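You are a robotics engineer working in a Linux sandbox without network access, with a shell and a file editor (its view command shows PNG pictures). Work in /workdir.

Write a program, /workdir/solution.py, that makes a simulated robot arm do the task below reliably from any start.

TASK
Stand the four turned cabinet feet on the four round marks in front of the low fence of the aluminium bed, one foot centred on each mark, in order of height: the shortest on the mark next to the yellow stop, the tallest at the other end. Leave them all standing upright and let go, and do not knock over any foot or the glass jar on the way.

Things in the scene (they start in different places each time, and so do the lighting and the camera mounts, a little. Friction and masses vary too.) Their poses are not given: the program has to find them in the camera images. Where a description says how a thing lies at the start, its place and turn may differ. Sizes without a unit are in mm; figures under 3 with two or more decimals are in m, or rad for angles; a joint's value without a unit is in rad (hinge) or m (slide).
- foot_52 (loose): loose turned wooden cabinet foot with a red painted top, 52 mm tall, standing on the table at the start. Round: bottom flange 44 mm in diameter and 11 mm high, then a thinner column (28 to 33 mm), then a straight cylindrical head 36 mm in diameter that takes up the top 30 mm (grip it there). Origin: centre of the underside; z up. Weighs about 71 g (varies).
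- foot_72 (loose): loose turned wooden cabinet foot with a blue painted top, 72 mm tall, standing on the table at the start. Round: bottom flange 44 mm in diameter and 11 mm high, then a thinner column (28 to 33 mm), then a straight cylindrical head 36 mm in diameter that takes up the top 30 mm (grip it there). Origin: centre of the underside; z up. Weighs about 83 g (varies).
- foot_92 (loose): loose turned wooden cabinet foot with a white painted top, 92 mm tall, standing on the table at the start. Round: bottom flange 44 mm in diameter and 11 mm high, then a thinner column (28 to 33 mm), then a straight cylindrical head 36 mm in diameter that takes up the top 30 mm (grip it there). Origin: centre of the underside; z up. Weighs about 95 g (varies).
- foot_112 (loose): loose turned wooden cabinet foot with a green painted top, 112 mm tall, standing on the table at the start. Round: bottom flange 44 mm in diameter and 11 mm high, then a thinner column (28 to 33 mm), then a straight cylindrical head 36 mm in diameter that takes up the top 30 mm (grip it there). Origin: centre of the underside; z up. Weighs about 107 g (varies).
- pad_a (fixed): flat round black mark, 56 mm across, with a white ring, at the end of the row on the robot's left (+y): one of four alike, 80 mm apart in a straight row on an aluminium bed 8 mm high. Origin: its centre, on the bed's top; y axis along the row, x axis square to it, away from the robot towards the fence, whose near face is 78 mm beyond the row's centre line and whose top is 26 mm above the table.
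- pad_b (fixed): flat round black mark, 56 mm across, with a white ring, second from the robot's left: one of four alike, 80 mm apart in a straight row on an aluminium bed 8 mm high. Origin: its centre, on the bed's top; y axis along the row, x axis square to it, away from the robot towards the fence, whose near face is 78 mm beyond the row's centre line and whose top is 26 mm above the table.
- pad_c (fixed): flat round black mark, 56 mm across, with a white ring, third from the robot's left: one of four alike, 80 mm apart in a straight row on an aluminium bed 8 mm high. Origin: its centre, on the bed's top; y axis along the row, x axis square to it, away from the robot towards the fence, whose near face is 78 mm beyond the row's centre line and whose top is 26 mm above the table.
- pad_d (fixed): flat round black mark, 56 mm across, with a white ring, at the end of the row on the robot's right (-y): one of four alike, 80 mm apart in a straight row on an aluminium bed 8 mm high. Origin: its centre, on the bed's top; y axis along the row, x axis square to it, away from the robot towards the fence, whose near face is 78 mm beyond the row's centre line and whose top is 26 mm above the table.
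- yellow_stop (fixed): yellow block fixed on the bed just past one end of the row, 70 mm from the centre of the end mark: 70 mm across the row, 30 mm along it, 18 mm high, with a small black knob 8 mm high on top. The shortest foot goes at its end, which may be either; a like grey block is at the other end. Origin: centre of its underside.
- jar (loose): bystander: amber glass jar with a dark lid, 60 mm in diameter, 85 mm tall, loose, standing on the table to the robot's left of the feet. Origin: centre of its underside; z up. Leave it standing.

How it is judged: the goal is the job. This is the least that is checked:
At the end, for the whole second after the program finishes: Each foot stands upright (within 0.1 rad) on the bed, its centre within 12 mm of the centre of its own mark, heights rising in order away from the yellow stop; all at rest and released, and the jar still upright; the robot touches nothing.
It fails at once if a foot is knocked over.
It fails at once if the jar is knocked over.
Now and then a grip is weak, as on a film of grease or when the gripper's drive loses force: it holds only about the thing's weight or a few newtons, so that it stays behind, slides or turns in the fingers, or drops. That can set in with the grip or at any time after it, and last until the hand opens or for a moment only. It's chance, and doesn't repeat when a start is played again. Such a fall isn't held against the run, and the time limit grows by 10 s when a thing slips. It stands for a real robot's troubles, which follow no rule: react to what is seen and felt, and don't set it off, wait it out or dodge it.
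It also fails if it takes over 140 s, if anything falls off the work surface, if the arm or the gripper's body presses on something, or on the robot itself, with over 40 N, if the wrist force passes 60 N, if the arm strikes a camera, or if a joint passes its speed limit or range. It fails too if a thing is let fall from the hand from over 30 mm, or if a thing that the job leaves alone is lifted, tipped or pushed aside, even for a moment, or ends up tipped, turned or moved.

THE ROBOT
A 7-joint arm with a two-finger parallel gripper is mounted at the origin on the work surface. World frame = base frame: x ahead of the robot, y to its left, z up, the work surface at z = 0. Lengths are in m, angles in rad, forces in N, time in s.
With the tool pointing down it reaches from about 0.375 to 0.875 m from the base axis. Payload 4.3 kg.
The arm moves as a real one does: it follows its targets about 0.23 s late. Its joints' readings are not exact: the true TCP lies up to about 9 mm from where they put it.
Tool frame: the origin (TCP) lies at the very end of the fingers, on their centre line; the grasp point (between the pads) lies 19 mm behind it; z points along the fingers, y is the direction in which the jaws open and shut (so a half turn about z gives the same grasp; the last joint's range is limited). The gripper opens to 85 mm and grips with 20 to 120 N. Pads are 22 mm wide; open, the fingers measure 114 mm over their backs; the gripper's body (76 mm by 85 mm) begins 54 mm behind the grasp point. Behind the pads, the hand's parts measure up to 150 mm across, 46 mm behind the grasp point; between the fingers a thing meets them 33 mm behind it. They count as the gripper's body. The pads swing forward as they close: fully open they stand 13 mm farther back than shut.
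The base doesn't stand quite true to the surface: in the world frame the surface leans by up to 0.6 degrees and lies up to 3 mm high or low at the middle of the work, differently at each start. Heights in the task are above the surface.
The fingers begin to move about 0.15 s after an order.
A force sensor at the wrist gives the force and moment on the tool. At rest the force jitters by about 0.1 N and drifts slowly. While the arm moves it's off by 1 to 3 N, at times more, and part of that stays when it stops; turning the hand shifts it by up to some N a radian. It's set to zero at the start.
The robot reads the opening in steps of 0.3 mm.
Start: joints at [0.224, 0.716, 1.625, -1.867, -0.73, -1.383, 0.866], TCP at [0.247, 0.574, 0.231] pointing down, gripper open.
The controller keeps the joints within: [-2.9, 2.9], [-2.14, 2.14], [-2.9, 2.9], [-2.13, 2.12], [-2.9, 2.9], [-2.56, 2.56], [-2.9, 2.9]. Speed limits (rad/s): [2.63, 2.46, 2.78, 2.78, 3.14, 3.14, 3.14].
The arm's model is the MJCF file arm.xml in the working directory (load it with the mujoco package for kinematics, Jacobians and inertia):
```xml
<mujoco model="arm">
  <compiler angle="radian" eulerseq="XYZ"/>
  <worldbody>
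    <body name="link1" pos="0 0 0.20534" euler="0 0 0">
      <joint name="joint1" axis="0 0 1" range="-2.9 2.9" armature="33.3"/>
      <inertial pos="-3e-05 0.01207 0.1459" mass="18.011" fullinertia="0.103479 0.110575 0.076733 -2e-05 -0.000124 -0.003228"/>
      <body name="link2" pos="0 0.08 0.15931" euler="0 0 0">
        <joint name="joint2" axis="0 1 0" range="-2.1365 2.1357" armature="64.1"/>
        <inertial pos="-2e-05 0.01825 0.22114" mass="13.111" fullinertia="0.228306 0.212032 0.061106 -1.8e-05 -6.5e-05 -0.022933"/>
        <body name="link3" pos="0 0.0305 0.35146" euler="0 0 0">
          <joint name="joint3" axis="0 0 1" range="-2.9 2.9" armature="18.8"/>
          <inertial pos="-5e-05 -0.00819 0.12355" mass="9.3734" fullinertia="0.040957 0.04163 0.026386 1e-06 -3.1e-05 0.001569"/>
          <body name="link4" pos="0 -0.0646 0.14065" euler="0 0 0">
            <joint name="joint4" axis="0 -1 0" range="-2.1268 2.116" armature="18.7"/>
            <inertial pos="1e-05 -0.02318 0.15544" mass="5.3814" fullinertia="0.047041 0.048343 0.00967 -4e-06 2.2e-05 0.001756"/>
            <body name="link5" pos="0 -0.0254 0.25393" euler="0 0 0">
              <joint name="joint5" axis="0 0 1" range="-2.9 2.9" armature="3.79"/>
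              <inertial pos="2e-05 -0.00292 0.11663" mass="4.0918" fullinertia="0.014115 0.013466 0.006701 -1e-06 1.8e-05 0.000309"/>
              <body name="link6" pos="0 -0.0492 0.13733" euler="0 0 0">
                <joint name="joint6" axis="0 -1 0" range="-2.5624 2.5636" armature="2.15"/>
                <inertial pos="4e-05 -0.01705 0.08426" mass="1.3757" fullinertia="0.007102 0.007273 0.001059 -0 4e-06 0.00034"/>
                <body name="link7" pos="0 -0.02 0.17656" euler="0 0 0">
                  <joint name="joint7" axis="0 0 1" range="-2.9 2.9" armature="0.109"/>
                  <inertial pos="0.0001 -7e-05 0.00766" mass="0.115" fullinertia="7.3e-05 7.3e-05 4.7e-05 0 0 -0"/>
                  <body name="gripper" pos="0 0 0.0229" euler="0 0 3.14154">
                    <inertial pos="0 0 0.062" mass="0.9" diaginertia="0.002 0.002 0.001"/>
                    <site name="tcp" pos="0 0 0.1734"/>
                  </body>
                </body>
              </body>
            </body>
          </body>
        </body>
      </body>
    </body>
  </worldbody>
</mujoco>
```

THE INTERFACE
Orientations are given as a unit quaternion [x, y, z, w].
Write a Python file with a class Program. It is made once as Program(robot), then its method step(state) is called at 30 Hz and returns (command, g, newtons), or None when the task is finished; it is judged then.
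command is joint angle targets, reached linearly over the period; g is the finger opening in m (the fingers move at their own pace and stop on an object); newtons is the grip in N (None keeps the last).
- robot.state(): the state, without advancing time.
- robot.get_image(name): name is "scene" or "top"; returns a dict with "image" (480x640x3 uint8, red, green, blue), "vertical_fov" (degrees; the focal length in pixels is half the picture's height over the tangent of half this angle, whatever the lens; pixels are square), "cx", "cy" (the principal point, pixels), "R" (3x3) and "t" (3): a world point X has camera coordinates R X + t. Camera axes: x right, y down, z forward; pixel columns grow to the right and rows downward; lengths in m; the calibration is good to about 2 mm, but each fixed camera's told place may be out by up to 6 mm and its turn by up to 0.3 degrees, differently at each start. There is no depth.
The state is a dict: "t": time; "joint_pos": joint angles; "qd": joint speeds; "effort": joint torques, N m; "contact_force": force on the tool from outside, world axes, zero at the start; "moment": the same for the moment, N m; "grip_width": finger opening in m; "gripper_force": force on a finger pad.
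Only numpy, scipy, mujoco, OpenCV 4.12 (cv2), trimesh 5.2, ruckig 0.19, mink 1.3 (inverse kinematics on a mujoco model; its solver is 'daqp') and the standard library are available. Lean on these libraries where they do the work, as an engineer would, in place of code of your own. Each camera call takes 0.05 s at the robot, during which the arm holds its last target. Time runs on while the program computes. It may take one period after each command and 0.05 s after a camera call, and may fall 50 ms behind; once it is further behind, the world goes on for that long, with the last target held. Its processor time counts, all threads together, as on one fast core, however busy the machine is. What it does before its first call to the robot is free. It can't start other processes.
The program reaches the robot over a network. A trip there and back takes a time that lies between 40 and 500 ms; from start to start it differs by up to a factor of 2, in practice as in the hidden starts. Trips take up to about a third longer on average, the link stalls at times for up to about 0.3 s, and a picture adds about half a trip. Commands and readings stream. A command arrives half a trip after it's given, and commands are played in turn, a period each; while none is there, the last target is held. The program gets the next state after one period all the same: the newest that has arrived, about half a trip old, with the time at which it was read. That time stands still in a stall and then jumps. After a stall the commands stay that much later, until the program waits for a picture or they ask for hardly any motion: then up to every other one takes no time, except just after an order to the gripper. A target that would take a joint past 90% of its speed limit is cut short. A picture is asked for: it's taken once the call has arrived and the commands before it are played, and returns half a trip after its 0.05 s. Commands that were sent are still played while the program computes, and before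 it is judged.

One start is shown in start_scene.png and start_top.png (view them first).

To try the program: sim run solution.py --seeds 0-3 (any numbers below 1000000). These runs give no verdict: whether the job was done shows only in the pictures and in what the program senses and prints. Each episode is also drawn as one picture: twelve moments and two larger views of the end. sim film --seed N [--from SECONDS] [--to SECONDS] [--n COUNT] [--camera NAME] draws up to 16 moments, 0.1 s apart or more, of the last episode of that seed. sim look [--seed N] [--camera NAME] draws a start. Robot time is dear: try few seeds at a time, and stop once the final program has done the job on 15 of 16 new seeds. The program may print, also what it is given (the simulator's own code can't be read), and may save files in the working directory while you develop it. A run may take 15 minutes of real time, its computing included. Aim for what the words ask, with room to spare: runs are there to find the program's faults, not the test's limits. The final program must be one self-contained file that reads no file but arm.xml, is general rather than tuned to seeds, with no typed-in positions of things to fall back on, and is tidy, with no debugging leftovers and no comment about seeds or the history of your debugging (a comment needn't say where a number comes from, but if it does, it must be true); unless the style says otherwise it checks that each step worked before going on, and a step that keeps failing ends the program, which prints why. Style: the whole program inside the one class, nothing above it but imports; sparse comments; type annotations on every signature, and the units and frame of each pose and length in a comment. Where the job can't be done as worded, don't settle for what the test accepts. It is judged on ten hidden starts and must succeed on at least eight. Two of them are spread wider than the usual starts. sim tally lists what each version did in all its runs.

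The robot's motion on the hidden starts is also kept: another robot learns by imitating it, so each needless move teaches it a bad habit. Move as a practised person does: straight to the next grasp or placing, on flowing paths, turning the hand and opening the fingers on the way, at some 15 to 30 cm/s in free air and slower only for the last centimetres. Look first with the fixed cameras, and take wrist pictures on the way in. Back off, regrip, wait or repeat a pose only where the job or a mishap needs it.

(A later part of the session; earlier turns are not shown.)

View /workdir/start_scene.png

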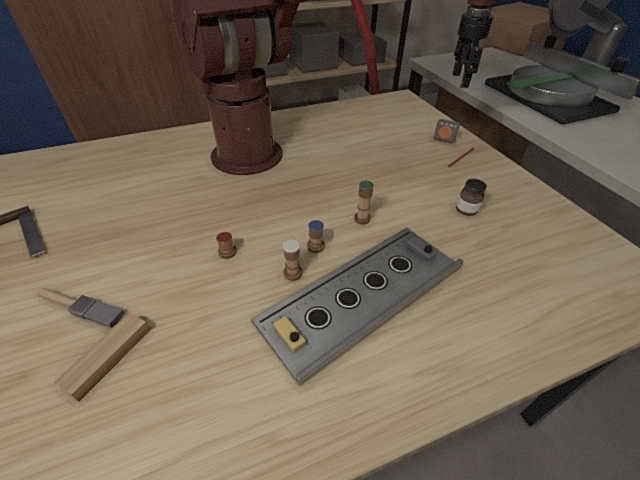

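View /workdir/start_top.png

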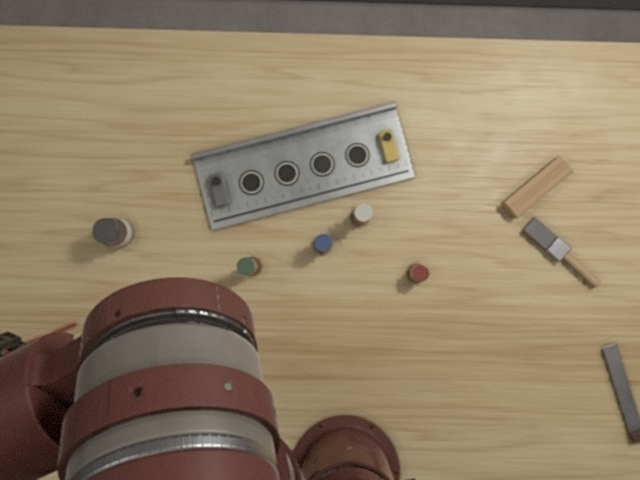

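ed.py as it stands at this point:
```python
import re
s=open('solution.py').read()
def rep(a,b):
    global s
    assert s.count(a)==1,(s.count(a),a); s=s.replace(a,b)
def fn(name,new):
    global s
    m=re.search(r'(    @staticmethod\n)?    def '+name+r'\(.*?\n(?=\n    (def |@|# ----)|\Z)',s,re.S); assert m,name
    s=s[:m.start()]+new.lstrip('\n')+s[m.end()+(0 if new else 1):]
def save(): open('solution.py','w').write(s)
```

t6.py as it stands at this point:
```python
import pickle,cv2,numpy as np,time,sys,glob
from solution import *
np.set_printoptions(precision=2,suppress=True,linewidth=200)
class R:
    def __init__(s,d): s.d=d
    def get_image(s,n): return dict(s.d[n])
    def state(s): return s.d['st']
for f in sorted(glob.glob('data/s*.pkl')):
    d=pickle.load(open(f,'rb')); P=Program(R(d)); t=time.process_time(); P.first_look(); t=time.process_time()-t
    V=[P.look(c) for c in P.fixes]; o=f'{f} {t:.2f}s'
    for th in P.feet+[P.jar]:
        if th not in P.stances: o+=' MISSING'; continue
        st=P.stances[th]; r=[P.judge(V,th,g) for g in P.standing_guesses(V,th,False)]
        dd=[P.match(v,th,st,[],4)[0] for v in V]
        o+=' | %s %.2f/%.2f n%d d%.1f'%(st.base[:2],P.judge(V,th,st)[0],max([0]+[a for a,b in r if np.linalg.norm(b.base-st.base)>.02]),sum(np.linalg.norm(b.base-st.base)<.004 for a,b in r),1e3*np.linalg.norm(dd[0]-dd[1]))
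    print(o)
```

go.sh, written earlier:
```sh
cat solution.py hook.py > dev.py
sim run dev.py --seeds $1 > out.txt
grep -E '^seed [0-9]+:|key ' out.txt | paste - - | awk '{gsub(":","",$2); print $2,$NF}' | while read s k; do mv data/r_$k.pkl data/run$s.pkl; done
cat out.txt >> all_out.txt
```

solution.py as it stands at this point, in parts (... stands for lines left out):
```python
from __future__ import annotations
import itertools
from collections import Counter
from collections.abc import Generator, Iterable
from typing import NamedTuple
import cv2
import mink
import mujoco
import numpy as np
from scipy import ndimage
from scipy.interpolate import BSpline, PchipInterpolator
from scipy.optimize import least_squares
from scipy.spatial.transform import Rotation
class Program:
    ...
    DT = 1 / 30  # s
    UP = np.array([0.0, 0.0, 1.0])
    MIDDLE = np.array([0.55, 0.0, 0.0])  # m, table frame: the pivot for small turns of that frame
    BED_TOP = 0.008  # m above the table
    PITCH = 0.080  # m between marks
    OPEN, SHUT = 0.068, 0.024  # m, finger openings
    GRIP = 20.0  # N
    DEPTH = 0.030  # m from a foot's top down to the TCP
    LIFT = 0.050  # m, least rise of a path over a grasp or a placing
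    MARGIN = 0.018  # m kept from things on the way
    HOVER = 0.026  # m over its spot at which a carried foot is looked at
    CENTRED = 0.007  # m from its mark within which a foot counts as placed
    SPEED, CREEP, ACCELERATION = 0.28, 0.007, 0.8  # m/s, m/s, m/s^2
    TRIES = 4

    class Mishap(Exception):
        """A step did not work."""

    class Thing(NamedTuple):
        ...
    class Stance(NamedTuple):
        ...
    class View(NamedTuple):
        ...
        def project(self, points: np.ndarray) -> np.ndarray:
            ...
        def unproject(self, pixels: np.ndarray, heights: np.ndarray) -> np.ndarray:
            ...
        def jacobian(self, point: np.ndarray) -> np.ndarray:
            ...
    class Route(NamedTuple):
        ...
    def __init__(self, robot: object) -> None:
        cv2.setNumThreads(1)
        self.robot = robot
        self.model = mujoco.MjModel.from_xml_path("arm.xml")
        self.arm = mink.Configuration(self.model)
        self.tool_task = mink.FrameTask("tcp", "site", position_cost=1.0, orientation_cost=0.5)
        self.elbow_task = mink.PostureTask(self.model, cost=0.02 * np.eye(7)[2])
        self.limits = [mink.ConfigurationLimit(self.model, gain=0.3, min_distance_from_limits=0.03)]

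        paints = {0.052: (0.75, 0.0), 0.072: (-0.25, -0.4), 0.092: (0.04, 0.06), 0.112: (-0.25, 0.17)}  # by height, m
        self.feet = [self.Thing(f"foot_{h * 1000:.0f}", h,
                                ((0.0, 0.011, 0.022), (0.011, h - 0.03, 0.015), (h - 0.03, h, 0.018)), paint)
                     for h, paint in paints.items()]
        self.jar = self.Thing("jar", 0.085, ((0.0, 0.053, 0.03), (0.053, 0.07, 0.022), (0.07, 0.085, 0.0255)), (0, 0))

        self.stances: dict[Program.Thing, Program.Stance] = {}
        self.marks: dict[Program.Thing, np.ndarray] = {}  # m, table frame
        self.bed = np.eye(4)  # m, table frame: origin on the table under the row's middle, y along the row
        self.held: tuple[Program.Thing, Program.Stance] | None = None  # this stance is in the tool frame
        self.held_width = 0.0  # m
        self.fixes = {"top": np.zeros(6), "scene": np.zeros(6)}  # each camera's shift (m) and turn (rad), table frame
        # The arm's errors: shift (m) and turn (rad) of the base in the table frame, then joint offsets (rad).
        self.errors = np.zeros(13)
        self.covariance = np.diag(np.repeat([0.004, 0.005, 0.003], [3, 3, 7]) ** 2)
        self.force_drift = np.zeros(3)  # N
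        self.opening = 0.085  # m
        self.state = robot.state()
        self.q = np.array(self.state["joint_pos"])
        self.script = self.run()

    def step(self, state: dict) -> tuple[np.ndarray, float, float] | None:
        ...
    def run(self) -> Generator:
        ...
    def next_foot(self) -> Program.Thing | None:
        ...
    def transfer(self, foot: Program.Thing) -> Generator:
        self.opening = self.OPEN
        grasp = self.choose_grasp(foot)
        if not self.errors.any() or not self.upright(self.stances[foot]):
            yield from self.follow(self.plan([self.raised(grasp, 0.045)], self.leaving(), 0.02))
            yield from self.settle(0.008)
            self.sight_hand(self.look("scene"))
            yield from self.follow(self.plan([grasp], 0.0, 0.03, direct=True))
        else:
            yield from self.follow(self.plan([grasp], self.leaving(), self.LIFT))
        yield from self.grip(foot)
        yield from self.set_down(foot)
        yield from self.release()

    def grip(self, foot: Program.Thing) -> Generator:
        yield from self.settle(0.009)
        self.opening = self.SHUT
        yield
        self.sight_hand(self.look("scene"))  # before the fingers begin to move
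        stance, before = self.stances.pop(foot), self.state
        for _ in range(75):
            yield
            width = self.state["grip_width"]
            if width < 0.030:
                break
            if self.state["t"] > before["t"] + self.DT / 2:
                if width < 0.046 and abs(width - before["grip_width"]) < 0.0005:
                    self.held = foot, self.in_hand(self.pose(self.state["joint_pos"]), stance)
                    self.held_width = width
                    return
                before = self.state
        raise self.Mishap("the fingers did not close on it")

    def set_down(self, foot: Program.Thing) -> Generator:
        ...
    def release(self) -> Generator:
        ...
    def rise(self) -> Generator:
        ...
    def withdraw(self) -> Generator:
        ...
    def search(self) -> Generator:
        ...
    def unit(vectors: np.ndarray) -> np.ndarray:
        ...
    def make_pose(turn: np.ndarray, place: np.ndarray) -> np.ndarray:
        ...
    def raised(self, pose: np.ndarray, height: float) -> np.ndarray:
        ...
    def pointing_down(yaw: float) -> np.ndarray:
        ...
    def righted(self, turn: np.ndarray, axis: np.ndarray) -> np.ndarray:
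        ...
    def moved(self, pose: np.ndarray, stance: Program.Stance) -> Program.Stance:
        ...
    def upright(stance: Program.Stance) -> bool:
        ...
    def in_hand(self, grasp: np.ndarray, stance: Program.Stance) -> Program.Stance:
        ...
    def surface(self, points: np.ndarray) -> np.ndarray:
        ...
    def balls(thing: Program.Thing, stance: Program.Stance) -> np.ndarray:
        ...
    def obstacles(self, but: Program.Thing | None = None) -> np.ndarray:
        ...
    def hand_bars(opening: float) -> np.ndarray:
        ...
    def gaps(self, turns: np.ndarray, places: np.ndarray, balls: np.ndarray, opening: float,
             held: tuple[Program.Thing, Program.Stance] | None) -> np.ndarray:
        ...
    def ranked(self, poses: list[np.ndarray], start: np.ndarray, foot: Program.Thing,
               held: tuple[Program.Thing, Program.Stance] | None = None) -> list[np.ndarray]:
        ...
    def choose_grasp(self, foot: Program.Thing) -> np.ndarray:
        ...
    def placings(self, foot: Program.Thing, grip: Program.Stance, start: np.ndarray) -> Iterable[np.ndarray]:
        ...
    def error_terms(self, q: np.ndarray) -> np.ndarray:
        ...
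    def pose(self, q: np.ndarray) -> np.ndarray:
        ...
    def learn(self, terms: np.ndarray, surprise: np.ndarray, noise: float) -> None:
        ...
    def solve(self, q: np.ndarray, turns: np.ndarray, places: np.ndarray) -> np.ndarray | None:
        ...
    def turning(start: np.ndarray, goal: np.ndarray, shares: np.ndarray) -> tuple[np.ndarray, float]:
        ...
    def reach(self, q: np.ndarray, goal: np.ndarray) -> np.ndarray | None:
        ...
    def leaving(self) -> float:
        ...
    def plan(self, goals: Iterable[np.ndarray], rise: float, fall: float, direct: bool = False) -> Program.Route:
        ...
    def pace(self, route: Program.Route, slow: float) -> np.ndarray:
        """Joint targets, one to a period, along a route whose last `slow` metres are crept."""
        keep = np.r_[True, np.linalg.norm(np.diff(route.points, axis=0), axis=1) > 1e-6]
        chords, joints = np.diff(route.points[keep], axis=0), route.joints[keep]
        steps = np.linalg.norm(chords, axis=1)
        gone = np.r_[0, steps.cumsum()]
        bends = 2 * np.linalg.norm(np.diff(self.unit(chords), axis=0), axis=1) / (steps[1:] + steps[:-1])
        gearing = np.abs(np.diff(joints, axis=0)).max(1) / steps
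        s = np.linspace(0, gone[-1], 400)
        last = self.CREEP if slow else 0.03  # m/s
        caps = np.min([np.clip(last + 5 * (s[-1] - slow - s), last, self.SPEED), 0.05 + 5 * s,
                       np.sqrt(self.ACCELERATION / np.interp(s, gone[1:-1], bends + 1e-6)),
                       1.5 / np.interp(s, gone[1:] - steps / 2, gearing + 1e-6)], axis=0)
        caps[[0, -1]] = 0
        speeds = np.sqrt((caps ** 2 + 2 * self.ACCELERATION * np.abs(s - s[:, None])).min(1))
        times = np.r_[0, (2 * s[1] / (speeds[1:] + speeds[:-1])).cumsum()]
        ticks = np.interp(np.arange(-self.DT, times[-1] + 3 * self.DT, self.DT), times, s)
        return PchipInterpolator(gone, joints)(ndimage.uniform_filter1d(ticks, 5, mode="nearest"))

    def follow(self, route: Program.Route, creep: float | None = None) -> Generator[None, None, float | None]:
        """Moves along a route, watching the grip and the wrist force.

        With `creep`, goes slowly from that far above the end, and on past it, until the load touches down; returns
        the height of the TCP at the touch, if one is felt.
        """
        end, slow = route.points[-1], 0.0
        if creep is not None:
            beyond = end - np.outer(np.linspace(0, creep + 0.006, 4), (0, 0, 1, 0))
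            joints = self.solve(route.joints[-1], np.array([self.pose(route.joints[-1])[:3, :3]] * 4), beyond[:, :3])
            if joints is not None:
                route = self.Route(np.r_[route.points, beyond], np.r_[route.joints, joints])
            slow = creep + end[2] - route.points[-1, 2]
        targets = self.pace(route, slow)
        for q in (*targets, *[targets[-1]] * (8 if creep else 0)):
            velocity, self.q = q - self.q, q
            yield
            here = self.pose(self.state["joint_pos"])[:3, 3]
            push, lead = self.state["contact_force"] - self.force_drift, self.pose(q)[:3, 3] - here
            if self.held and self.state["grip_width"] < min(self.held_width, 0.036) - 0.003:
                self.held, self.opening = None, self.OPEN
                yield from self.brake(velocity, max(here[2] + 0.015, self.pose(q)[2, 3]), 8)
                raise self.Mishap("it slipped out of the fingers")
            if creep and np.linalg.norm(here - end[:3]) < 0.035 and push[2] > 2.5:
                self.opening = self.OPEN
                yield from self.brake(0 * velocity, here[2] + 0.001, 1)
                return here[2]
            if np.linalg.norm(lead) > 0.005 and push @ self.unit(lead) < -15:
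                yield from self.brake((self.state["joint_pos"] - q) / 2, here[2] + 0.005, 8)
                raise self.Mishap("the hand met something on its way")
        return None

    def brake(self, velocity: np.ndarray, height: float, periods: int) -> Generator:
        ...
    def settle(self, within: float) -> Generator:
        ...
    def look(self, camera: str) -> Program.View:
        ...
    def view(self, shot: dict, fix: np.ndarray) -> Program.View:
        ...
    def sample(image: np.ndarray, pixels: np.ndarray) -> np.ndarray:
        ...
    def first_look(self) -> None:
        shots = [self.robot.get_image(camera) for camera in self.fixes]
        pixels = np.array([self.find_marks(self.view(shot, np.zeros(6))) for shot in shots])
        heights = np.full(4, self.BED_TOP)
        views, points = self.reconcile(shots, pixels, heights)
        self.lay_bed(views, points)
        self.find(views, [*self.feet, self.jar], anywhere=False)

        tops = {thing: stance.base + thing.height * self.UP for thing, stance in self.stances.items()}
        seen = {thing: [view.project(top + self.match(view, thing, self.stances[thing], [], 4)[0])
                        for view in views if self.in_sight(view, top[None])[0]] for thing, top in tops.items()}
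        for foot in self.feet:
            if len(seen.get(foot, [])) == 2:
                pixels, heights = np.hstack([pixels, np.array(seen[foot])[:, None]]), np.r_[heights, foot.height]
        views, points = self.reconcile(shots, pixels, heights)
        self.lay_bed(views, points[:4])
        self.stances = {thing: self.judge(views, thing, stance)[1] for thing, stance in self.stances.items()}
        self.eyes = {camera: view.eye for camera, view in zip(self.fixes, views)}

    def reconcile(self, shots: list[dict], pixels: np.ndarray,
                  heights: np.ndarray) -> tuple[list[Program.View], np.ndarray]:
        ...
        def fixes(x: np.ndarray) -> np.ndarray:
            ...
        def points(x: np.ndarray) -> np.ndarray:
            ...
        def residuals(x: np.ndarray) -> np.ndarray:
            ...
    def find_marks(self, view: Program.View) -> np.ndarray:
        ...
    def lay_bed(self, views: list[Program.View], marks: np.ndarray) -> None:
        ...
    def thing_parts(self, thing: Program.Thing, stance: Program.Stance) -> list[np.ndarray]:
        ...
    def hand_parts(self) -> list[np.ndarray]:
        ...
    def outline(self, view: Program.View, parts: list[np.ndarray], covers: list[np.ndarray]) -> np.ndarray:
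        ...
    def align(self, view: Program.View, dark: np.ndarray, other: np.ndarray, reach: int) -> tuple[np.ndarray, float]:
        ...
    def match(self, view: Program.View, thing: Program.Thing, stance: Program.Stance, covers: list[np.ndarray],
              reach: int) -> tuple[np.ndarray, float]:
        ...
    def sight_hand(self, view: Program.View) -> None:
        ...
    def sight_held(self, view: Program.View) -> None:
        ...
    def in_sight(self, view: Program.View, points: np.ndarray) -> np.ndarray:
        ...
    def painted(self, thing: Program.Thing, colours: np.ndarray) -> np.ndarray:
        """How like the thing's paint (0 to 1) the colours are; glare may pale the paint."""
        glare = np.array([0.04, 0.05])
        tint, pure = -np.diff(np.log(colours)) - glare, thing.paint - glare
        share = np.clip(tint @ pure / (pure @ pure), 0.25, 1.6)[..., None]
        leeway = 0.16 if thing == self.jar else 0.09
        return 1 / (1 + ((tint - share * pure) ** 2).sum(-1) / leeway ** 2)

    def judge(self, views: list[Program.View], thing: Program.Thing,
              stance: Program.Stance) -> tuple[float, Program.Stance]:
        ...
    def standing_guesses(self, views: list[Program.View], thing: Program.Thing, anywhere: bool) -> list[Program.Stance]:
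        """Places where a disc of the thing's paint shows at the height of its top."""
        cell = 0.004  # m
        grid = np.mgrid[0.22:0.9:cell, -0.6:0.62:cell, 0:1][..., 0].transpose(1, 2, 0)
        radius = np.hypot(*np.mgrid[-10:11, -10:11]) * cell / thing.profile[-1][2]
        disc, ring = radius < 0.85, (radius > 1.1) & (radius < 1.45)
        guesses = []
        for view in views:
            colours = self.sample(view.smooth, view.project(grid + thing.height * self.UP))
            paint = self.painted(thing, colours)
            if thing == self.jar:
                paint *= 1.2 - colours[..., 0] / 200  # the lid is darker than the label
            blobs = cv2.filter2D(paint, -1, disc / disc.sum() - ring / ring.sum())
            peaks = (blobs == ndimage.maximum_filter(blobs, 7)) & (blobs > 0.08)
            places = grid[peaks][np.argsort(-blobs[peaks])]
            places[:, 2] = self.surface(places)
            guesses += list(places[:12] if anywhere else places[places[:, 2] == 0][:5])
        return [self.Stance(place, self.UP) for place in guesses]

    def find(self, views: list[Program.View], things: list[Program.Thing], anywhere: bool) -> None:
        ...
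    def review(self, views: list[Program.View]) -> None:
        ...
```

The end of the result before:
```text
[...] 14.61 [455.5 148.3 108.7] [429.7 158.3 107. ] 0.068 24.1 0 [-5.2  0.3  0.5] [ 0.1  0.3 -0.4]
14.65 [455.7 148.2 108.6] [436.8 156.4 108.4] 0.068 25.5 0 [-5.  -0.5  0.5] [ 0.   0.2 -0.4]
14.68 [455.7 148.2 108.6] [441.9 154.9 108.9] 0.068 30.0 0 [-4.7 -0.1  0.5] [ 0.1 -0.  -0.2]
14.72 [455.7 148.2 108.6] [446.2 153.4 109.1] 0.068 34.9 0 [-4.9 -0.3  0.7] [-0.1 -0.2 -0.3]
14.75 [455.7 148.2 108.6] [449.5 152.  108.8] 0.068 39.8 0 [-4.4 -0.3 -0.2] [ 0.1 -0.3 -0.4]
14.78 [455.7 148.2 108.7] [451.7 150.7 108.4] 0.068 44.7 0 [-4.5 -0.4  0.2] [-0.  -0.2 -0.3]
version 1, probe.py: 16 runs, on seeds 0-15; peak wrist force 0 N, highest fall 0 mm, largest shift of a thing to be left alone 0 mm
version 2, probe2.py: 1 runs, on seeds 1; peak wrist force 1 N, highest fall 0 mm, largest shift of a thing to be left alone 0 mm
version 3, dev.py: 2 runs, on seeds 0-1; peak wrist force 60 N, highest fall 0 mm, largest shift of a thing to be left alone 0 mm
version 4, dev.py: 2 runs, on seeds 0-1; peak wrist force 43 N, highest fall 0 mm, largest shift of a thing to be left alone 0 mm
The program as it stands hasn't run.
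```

```bash
cd /workdir; python - <<'E'
from ed import *
rep("0.28, 0.007, 0.8","0.28, 0.006, 0.8")
rep("here[2] + 0.001, 1)","here[2] + 0.003, 1)")
rep("np.clip(last + 5 *","np.clip(last + 6 *")
rep('''        stance, before = self.stances.pop(foot), self.state
''','''        # The pads swing forward as they close: easing up keeps them from pressing the foot into the table.
        yield from self.brake(np.zeros(7), self.pose(self.q)[2, 3] + 0.0035, 1)
        stance, before = self.stances.pop(foot), self.state
''')
rep('''< 0.0005:
''','''< 0.0005:
                    if self.state["gripper_force"] < self.GRIP / 2:
                        raise self.Mishap("the grip is weak")
''')
rep("DEPTH = 0.030","DEPTH = 0.032")
rep("self.raised(grasp, 0.045)","self.raised(grasp, 0.047)")
rep('''            velocity, self.q = q - self.q, q
            yield
''','''            velocity, self.q, read = q - self.q, q, self.state["t"]
            yield
            while creep and self.state["t"] == read:
                yield
''')
rep("paint *= 1.2 - colours[..., 0] / 200  # the lid is darker than the label","paint = 0.3 * paint - 0.7 * np.log(colours[..., 0])  # the lid is told mostly by being dark")
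rep('''        self.find(views, [*self.feet, self.jar], anywhere=False)
''','''        self.find(views, self.feet, anywhere=False)
''')
rep('''        self.eyes = {camera''','''        self.find(views, [self.jar], anywhere=False)
        self.eyes = {camera''')
rep("leeway = 0.16 if","leeway = 0.25 if")
rep("        # The arm's errors:","        self.eyes: dict[str, np.ndarray] = {}  # the cameras' places, m, table frame\n        # The arm's errors:")
rep('''        cell = 0.004  # m
        grid = np.mgrid[0.22:0.9:cell, -0.6:0.62:cell, 0:1][..., 0].transpose(1, 2, 0)
        radius = np.hypot(*np.mgrid[-10:11, -10:11]) * cell /''','''        radius = np.hypot(*np.mgrid[-10:11, -10:11]) * self.CELL /''')
rep("view.project(grid + thing.height","view.project(self.GRID + thing.height")
rep("places = grid[peaks]","places = self.GRID[peaks]")
rep("    TRIES = 4\n","    CELL = 0.004  # m\n    GRID = np.mgrid[0.22:0.9:CELL, -0.6:0.62:CELL, 0:1][..., 0].transpose(1, 2, 0)  # places searched; m, table frame\n    TRIES = 4\n")
fn('find','''
    def lying(self, foot: Program.Thing, centre: np.ndarray, heading: float) -> Program.Stance:
        """The stance of a foot that rests on its flange and its head."""
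        ends = centre + np.outer([-0.5, 0.5], [np.cos(heading), np.sin(heading), 0]) * foot.height
        ends[:, 2] = self.surface(ends) + (foot.profile[0][2], foot.profile[-1][2])
        return self.Stance(ends[0], self.unit(ends[1] - ends[0]))

    def lying_fits(self, views: list[Program.View], foot: Program.Thing) -> list[tuple[float, Program.Stance]]:
        """Fits a lying foot to each patch of its size that is of darker and redder wood than what is round it."""
        wood = np.zeros(self.GRID.shape[:2], np.float32)
        for view in views:
            colour = np.log(view.smooth)
            excess = (colour - np.log(cv2.medianBlur(view.image, 71) + np.float32(10))) @ np.float32([3, -3, -1])
            cue = np.clip(excess / 0.5, 0, 1) * (colour[..., 0] - colour[..., 1] > 0.15)
            wood += self.sample(cue, view.project(self.GRID + 0.024 * self.UP))
        x, y = np.mgrid[-19:20, -19:20] * self.CELL
        headings, patches = np.radians(np.arange(0, 180, 15)), []
        for c, s in zip(np.cos(headings), np.sin(headings)):
            outside = np.maximum(np.abs(c * x + s * y) - foot.height / 2, np.abs(c * y - s * x) - 0.019)
            bar, border = outside < 0, (outside > 0.003) & (outside < 0.015)
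            patches.append(cv2.filter2D(wood, -1, bar / bar.sum() - border / border.sum()))
        best = np.max(patches, axis=0)
        peaks = np.argwhere((best == ndimage.maximum_filter(best, 7)) & (best > 0.1))
        fits = []
        for i, j in sorted(peaks, key=lambda peak: -best[tuple(peak)])[:8]:
            centre, heading = self.GRID[i, j], headings[np.argmax([patch[i, j] for patch in patches])]
            if self.taken(centre + 0.02 * self.UP):
                continue
            # A stubby foot's patch says little about which way it lies.
            coarse = np.arange(0, 360, 20) if foot.height < 0.08 else (-12, 0, 12, 168, 180, 192)
            for turns in (coarse, (-8, 0, 8, 172, 180, 188), (-3, 0, 3)):
                score, stance = max((self.judge(views, foot, self.lying(foot, centre, heading + turn))
                                     for turn in np.radians(turns)), key=lambda fit: fit[0])
                centre, heading = stance.base + foot.height / 2 * stance.axis, np.arctan2(*stance.axis[1::-1])
            fits.append((score, stance))
        return fits

    def taken(self, point: np.ndarray) -> bool:
        return any(np.linalg.norm(self.balls(*item)[:, :3] - point, axis=1).min() < 0.028 for item in self.stances.items())

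    def find(self, views: list[Program.View], things: list[Program.Thing], anywhere: bool) -> None:
        """Looks for things standing on the table or, with `anywhere`, also on the bed or lying."""
        fits = []
        for thing in things:
            own = [self.judge(views, thing, guess) for guess in self.standing_guesses(views, thing, anywhere)]
            if anywhere and thing != self.jar and not any(score > 0.42 for score, _ in own):
                own += self.lying_fits(views, thing)
            fits += [(*fit, thing) for fit in own]
        for score, stance, thing in sorted(fits, key=lambda fit: -fit[0]):
            if score > 0.28 and thing not in self.stances and not self.taken(self.balls(thing, stance)[2, :3]):
                self.stances[thing] = stance
''')
save()
E
OMP_NUM_THREADS=1 python t6.py | awk -F'|' '{print $1,$6, ($6==""?"MISSING":"")}'; sh go.sh 2-5; grep -v 'learn \[.*[0-9.] .*[0-9].*\] off' out.txt
```

```text
data/s0.pkl 0.27s   [0.46 0.47] 0.47/0.20 n1 d6.0 
data/s1.pkl 0.27s   [0.53 0.47] 0.50/0.20 n2 d0.5 
data/s10.pkl 0.28s   [0.57 0.43] 0.44/0.21 n2 d2.2 
data/s11.pkl 0.25s   [0.38 0.48] 0.46/0.23 n2 d3.1 
data/s12.pkl 0.26s   [0.55 0.36] 0.36/0.15 n2 d8.9 
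data/s13.pkl 0.27s   [0.6  0.39] 0.47/0.21 n1 d1.4 
data/s14.pkl 0.27s   [0.56 0.39] 0.34/0.16 n1 d2.7 
data/s15.pkl 0.25s   [0.37 0.38] 0.40/0.19 n1 d10.4 
data/s2.pkl 0.26s   [0.48 0.42] 0.52/0.21 n1 d6.4 
data/s3.pkl 0.26s   [0.57 0.39] 0.44/0.17 n1 d2.2 
data/s4.pkl 0.28s   [0.56 0.34] 0.43/0.20 n2 d2.8 
data/s5.pkl 0.27s   [0.54 0.44] 0.51/0.20 n1 d1.8 
data/s6.pkl 0.27s   [0.5  0.44] 0.40/0.22 n2 d2.6 
data/s7.pkl 0.28s   MISSING
data/s8.pkl 0.26s   [0.37 0.38] 0.34/0.17 n1 d6.8 
data/s9.pkl 0.27s   [0.42 0.45] 0.48/0.20 n1 d2.4 
seed 2: ran (97.63 s, 4.13 s of it while the program computed)
  peaks (forces smoothed over 0.04 s; joint_speed as a share of its limit): {'wrist_N': 44.81, 'joint_speed': 0.54}
  printed:
    key 915195
    6.52 grip foot_112 w 35.6 F 21 yaw 30
    8.83   held shift [ -0.   -5.6 -32.5] turn 0.00 sc 0.46
    12.13   released; peak at grip 1, at touch -1
    14.62 grip foot_92 w 35.2 F 23 yaw 10
    16.50   held shift [ -1.1  -6.6 -35.4] turn 0.00 sc 0.48
    19.88   released; peak at grip 0, at touch 0
    23.32 grip foot_72 w 35.6 F 20 yaw -10
    26.23   held shift [ -2.1  -6.  -32.7] turn 0.00 sc 0.61
    29.67   released; peak at grip 17, at touch -1
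    32.48 grip foot_52 w 35.6 F 20 yaw -40
    34.62   held shift [  2.7   4.6 -33.4] turn 0.00 sc 0.68
    37.80   released; peak at grip 15, at touch -0
    39.08 review [-7.2 -7.2] [  3.6 -10. ] None [-5.4 10.9] 0.53 0.38 0.15 0.43 0.44
    foot_52: the last look does not show all in place
    39.08   released; peak at grip 15, at touch 0
    39.44 review [-6.1 -8.3] [ 7.1 -9.5] None [-3.4 13.8] 0.52 0.54 0.52 0.45
    39.44 find ('foot_92', array([394.7, 107.3,   0. ]), array([ 0.,  0., 10.]), np.float64(0.31))
    42.51 grip foot_112 w 35.2 F 23 yaw -30
    44.02   held shift [ 0. -0.  0.] turn 0.00 sc 0.46
    45.29   learn [0.2] off [6.  3.5 8.4] sc 0.46 v [ 0.1 -7.6 -2.7]
    45.60   released; peak at grip 4, at touch 33
    48.17 grip foot_72 w 35.6 F 21 yaw -40
    49.72   held shift [  1.5   3.8 -37.7] turn 0.00 sc 0.61
    52.46   released; peak at grip 3, at touch 0
    54.63 grip foot_52 w 35.6 F 21 yaw -60
    56.17   held shift [0. 0. 0.] turn 0.00 sc 0.00
    57.40   learn [-0.1] off [6.6 5.  8.3] sc 0.00 v [-1.7 -2.4 -5.3]
    57.67   released; peak at grip 16, at touch 45
    foot_92: the fingers did not close on it
    60.82   released; peak at grip 16, at touch 0
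    61.17 review [-0.8  0.3] [1.5 1.5] None [ 0.7 -0.5] 0.52 0.47 0.51 0.49
    61.17 find ('foot_92', array([ 628.5, -189.5,   30. ]), array([-2.8,  9.6, -0.4]), np.float64(0.33))
    61.98 review [-1.4  0.7] [1.3 2. ] None [ 1.1 -0. ] 0.51 0.47 0.51 0.49
    61.98 find ('foot_92', array([ 628.3, -189.7,   30. ]), array([-2.8,  9.6, -0.4]), np.float64(0.26))
    66.43 grip foot_92 w 42.9 F 20 yaw -74
    69.77   held shift [ -0.1  -0.5 -11.5] turn 0.00 sc 0.50
    70.83   learn [-1.9] off [2.3 4.4 3.5] sc 0.50 v [-0.1  0.2 -3.3]
    71.13   released; peak at grip 6, at touch 26
    74.03 grip foot_92 w 43.3 F 19 yaw -0
    76.03   held shift [ -0.9  -4.9 -33.6] turn 0.00 sc 0.49
    79.04   released; peak at grip 6, at touch 0
    80.12 review [-1.4  2.5] [0.9 2.8] None [0.4 0.2] 0.54 0.46 0.45 0.44 0.15
    foot_92: the last look does not show all in place
    80.12   released; peak at grip 6, at touch 1
    80.54 review [-1.8  1.7] [1.1 3.3] None [0.4 0.2] 0.52 0.45 0.41 0.5
    80.54 find ('foot_92', array([ 616.9, -102.6,   30. ]), array([-9.8,  2.1, -0.4]), np.float64(0.33))
    83.03 review [-1.2  0.7] [0.8 2.2] None [ 0.2 -0.6] 0.52 0.5 0.51 0.49
    83.03 find ('foot_92', array([ 201.8, -458.6,    0. ]), array([ 0.,  0., 10.]), np.float64(0.44))
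    foot_92: the fingers did not close on it
    86.73   released; peak at grip 6, at touch 0
    87.08 review [-0.2  0.5] [1.3 2.2] None [ 0.4 -0.5] 0.53 0.5 0.52 0.49
    87.08 find None
    92.14 review [-0.8  0.6] [1.6 2. ] None [ 0.2 -0.6] 0.53 0.47 0.5 0.49
    92.14 find ('foot_92', array([322.5, 567.4,   0. ]), array([ 0.,  0., 10.]), np.float64(0.32))
    foot_92: the fingers did not close on it
    96.18   released; peak at grip 6, at touch 0
    Giving up: foot_92 failed 4 times; at last the fingers did not close on it.
seed 3: ran (49.71 s, 0.6 s of it while the program computed)
  peaks (forces smoothed over 0.04 s; joint_speed as a share of its limit): {'wrist_N': 34.01, 'joint_speed': 0.54}
  printed:
    key 930943
    5.98 grip foot_112 w 35.2 F 22 yaw 20
    8.93   held shift [ -5.   -6.2 -30.9] turn 0.00 sc 0.47
    12.43   released; peak at grip 2, at touch -1
    15.22 grip foot_92 w 35.6 F 23 yaw -10
    foot_92: it slipped out of the fingers
    16.56   released; peak at grip 30, at touch 1
    17.20 review [-208.4  187.7] [-268.1 -269. ] None [-4.  10.3] 0.52 0.5 0.44 0.31
    17.20 find ('foot_92', array([375.4, 190.8,   0. ]), array([ 0.,  0., 10.]), np.float64(0.44))
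    19.77 grip foot_112 w 35.6 F 21 yaw -10
    21.24   held shift [ -3.1  -4.  -31.3] turn 0.00 sc 0.48
    23.97   released; peak at grip 7, at touch -0
    26.73 grip foot_92 w 35.6 F 21 yaw -10
    29.37   held shift [ -2.8  -4.5 -29.1] turn 0.00 sc 0.47
    32.59   released; peak at grip 11, at touch -0
    36.04 grip foot_72 w 35.2 F 21 yaw -20
    38.98   held shift [0.8 0.2 0. ] turn 0.00 sc 0.62
    40.16   learn [-2.6] off [5.1 2.3 7.7] sc 0.62 v [ 2.9 -0.9 -2.4]
    40.42   released; peak at grip 12, at touch 33
    43.12 grip foot_52 w 35.2 F 20 yaw -40
    45.57   held shift [-1.8  0.2 -0. ] turn 0.00 sc 0.70
    46.90   learn [-0.9] off [5.1 1.7 7.9] sc 0.70 v [ 2.3 -1.3 -3.2]
    47.20   released; peak at grip 1, at touch 34
    48.30 review [2.5 0.1] [ 0.7 -1.4] [1.5 3.3] [2.8 0.8] 0.44 0.32 0.33 0.36 0.41
    Done: all four feet stand on their marks.
seed 4: ran (37.76 s, 0.41 s of it while the program computed)
  peaks (forces smoothed over 0.04 s; joint_speed as a share of its limit): {'wrist_N': 33.55, 'joint_speed': 0.54}
  printed:
    key 187637
    6.67 grip foot_112 w 35.6 F 23 yaw 30
    9.70   held shift [-2.3  2.1 -0. ] turn 0.00 sc 0.57
    11.52   learn [1.1] off [2.3 1.8 2.6] sc 0.57 v [ 4.3 -1.5 -1.3]
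    11.83   released; peak at grip 1, at touch 26
    14.53 grip foot_92 w 35.2 F 24 yaw -0
    16.88   held shift [ 2.4  1.1 -0. ] turn 0.00 sc 0.59
    18.47   learn [1.3] off [2.8 2.  2.5] sc 0.59 v [ 2.4  0.6 -3.8]
    18.76   released; peak at grip 0, at touch 3
    22.13 grip foot_72 w 35.6 F 20 yaw -10
    25.26   held shift [-1.7 -1.  -0. ] turn 0.00 sc 0.62
    26.95   learn [0.7] off [3.5 1.7 3.1] sc 0.62 v [ 3.7 -0.8 -3.9]
    27.27   released; peak at grip 19, at touch 22
    30.22 grip foot_52 w 35.6 F 21 yaw 10
    32.87   held shift [-0.4 -0.8 -0. ] turn 0.00 sc 0.54
    34.71   learn [1.1] off [3.6 1.4 3. ] sc 0.54 v [ 2.6  0.8 -3.8]
    35.11   released; peak at grip 17, at touch 34
    36.36 review [3.3 0.8] [5.3 0.9] [-0.1  1.1] [3.4 1.6] 0.42 0.49 0.48 0.45 0.51
    Done: all four feet stand on their marks.
seed 5: ran (60.62 s, 1.08 s of it while the program computed)
  peaks (forces smoothed over 0.04 s; joint_speed as a share of its limit): {'wrist_N': 38.97, 'joint_speed': 0.5}
  printed:
    key 725298
    6.18 grip foot_112 w 35.6 F 22 yaw -0
    8.91   held shift [ 0.4 -0.9  0. ] turn 0.00 sc 0.48
    10.01   learn [-4.9] off [4.9 4.6 3.6] sc 0.48 v [13.6  4.9 -4.9]
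    10.38   released; peak at grip 1, at touch 34
    13.48 grip foot_92 w 35.2 F 22 yaw -20
    16.00   held shift [ 0.6 -0.4  0. ] turn 0.00 sc 0.64
    17.62   learn [1.4] off [5.1 4.4 4.6] sc 0.64 v [ 0.9 -0.4 -3. ]
    17.93   released; peak at grip 7, at touch 26
    21.50 grip foot_72 w 35.6 F 21 yaw -10
    24.39   held shift [-1.   1.1 -0. ] turn 0.00 sc 0.59
    25.86   learn [0.1] off [6.1 3.6 6.2] sc 0.59 v [ 3.3  2.3 -3.7]
    26.16   released; peak at grip 15, at touch 26
    28.76 grip foot_52 w 35.6 F 21 yaw -40
    31.13   held shift [-34.7   1.8  -0.1] turn 0.00 sc 0.69
    34.47   released; peak at grip 14, at touch 2
    35.63 review None [ 0. -0.] [0.7 1.5] [-4.4  5.6] 0.52 0.48 0.49 0.0 0.19
    foot_52: the last look does not show all in place
    35.63   released; peak at grip 14, at touch 1
    36.04 review None [ 0. -0.] [-0.1  0.8] [-5.1  5.2] 0.51 0.52 0.55 0.0
    36.04 find ('foot_52', array([662.4, -39. ,   8. ]), array([ 0.,  0., 10.]), np.float64(0.47))
    38.55 grip foot_52 w 35.6 F 20 yaw -30
    40.21   held shift [-33.8   2.   -0.1] turn 0.00 sc 0.64
    42.98   released; peak at grip 9, at touch 1
    44.14 review None [ 0. -0.] [1.4 0.5] [-4.2  5.2] 0.51 0.49 0.49 0.0 0.2
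    foot_52: the last look does not show all in place
    44.14   released; peak at grip 9, at touch 1
    44.59 review None [ 0. -0.] [-0.2  0.7] [-4.8  5. ] 0.51 0.52 0.55 0.0
    44.59 find ('foot_52', array([660.5, -39.2,   8. ]), array([ 0.,  0., 10.]), np.float64(0.46))
    46.96 grip foot_52 w 35.6 F 20 yaw -30
    48.66   held shift [-34.4   2.2  -0.1] turn 0.00 sc 0.67
    50.12   learn [0.1] off [6.1 3.  7. ] sc 0.67 v [ 6.8 -2.6  0.2]
    50.42   released; peak at grip 15, at touch 40
    51.58 review None [ 0. -0.] [1.3 0.4] [-4.6  5.5] 0.51 0.49 0.5 0.0 0.18
    foot_52: the last look does not show all in place
    51.58   released; peak at grip 15, at touch 1
    52.09 review None [ 0. -0.] [0.2 0.7] [-5.   5.1] 0.51 0.52 0.55 0.0
    52.09 find ('foot_52', array([660.2, -38.5,   8. ]), array([ 0.,  0., 10.]), np.float64(0.47))
    54.39 grip foot_52 w 35.6 F 21 yaw -30
    56.16   held shift [-34.6   1.8  -0.1] turn 0.00 sc 0.67
    57.66   learn [-0.] off [6.1 3.1 7. ] sc 0.67 v [ 6.3 -1.1  1.4]
    57.94   released; peak at grip 34, at touch 42
    59.13 review None [ 0. -0.] [1.  0.8] [-4.1  5.2] 0.51 0.49 0.5 0.0 0.18
    foot_52: the last look does not show all in place
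    59.13   released; peak at grip 34, at touch 1
    Giving up: foot_52 failed 4 times; at last the last look does not show all in place.
seed 2 drawn, picture: /workdir/pics/film_25_2.png
seed 3 drawn, picture: /workdir/pics/film_25_3.png
seed 4 drawn, picture: /workdir/pics/film_25_4.png
seed 5 drawn, picture: /workdir/pics/film_25_5.png
4 run
```

```bash
cd /workdir; mkdir -p keep; for s in 0 1 2 3 4 5; do cp data/run$s.pkl keep/a$s.pkl; done; cat > off.py <<'E'
import pickle,cv2,numpy as np,time,sys,glob
from solution import *
np.set_printoptions(precision=2,suppress=True,linewidth=200)
class R:
    def __init__(s,pics): s.p=pics; s.i=0; s.st=pics[0][2]
    def get_image(s,n):
        m,d,s.st=s.p[s.i]; assert m==n; s.i+=1; return dict(d)
    def state(s): return s.st
def load(f):
    log,pics,ev=pickle.load(open(f,'rb')); P=Program(R(pics)); P.first_look(); return P,log,pics,ev
def at(P,i):
    P.robot.i=i; v=P.look(P.robot.p[i][0]); P.q=P.state['joint_pos']; return v
def crop(v,x,lines=(),k=3,w=270,h=300):
    u=v.project(x); im=cv2.warpAffine(v.image,np.array([[k,0,w/2-k*u[0]],[0,k,h/2-k*u[1]]]),(w,h),flags=cv2.INTER_CUBIC); im=(255*(im/255)**.75).astype(np.uint8)
    for L in lines:
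        for q in L: cv2.circle(im,tuple(np.rint((q[:2]-u)*k+[w/2,h/2]).astype(int)),0,(0,255,255),-1)
    return im
def sheet(ims,n,f='z.png'):
    ims=ims+[0*ims[0]]*(-len(ims)%n); cv2.imwrite(f,np.vstack([np.hstack(ims[i:i+n]) for i in range(0,len(ims),n)])[...,::-1])
E
cat > t9.py <<'E'
from off import *
ims=[]
for f in sys.argv[1:]:
    P,log,pics,ev=load(f)
    for e in ev:
        if e[0]!='held': continue
        v=at(P,e[1]-1); foot=[x for x in P.feet if x.name==e[2]][0]; P.held=foot,P.Stance(*e[3]); P.errors=e[4]
        T=P.pose(P.q); a=P.moved(T,P.held[1])
        t=time.process_time(); r=P.sight_held(v); t=time.process_time()-t; b=P.moved(T,P.held[1])
        print(len(ims),f,foot.name,1e3*(b.base-a.base),'%.2f %.3fs'%(np.linalg.norm(a.axis-b.axis),t),r)
        ims.append(crop(v,a.base+foot.height/2*a.axis,[P.outline(v,P.thing_parts(foot,b),P.hand_parts())]))
sheet(ims[:35],7)
E
OMP_NUM_THREADS=1 python t9.py keep/a[2345].pkl >/dev/null
```

View /workdir/z.png

View /workdir/pics/film_25_2.png

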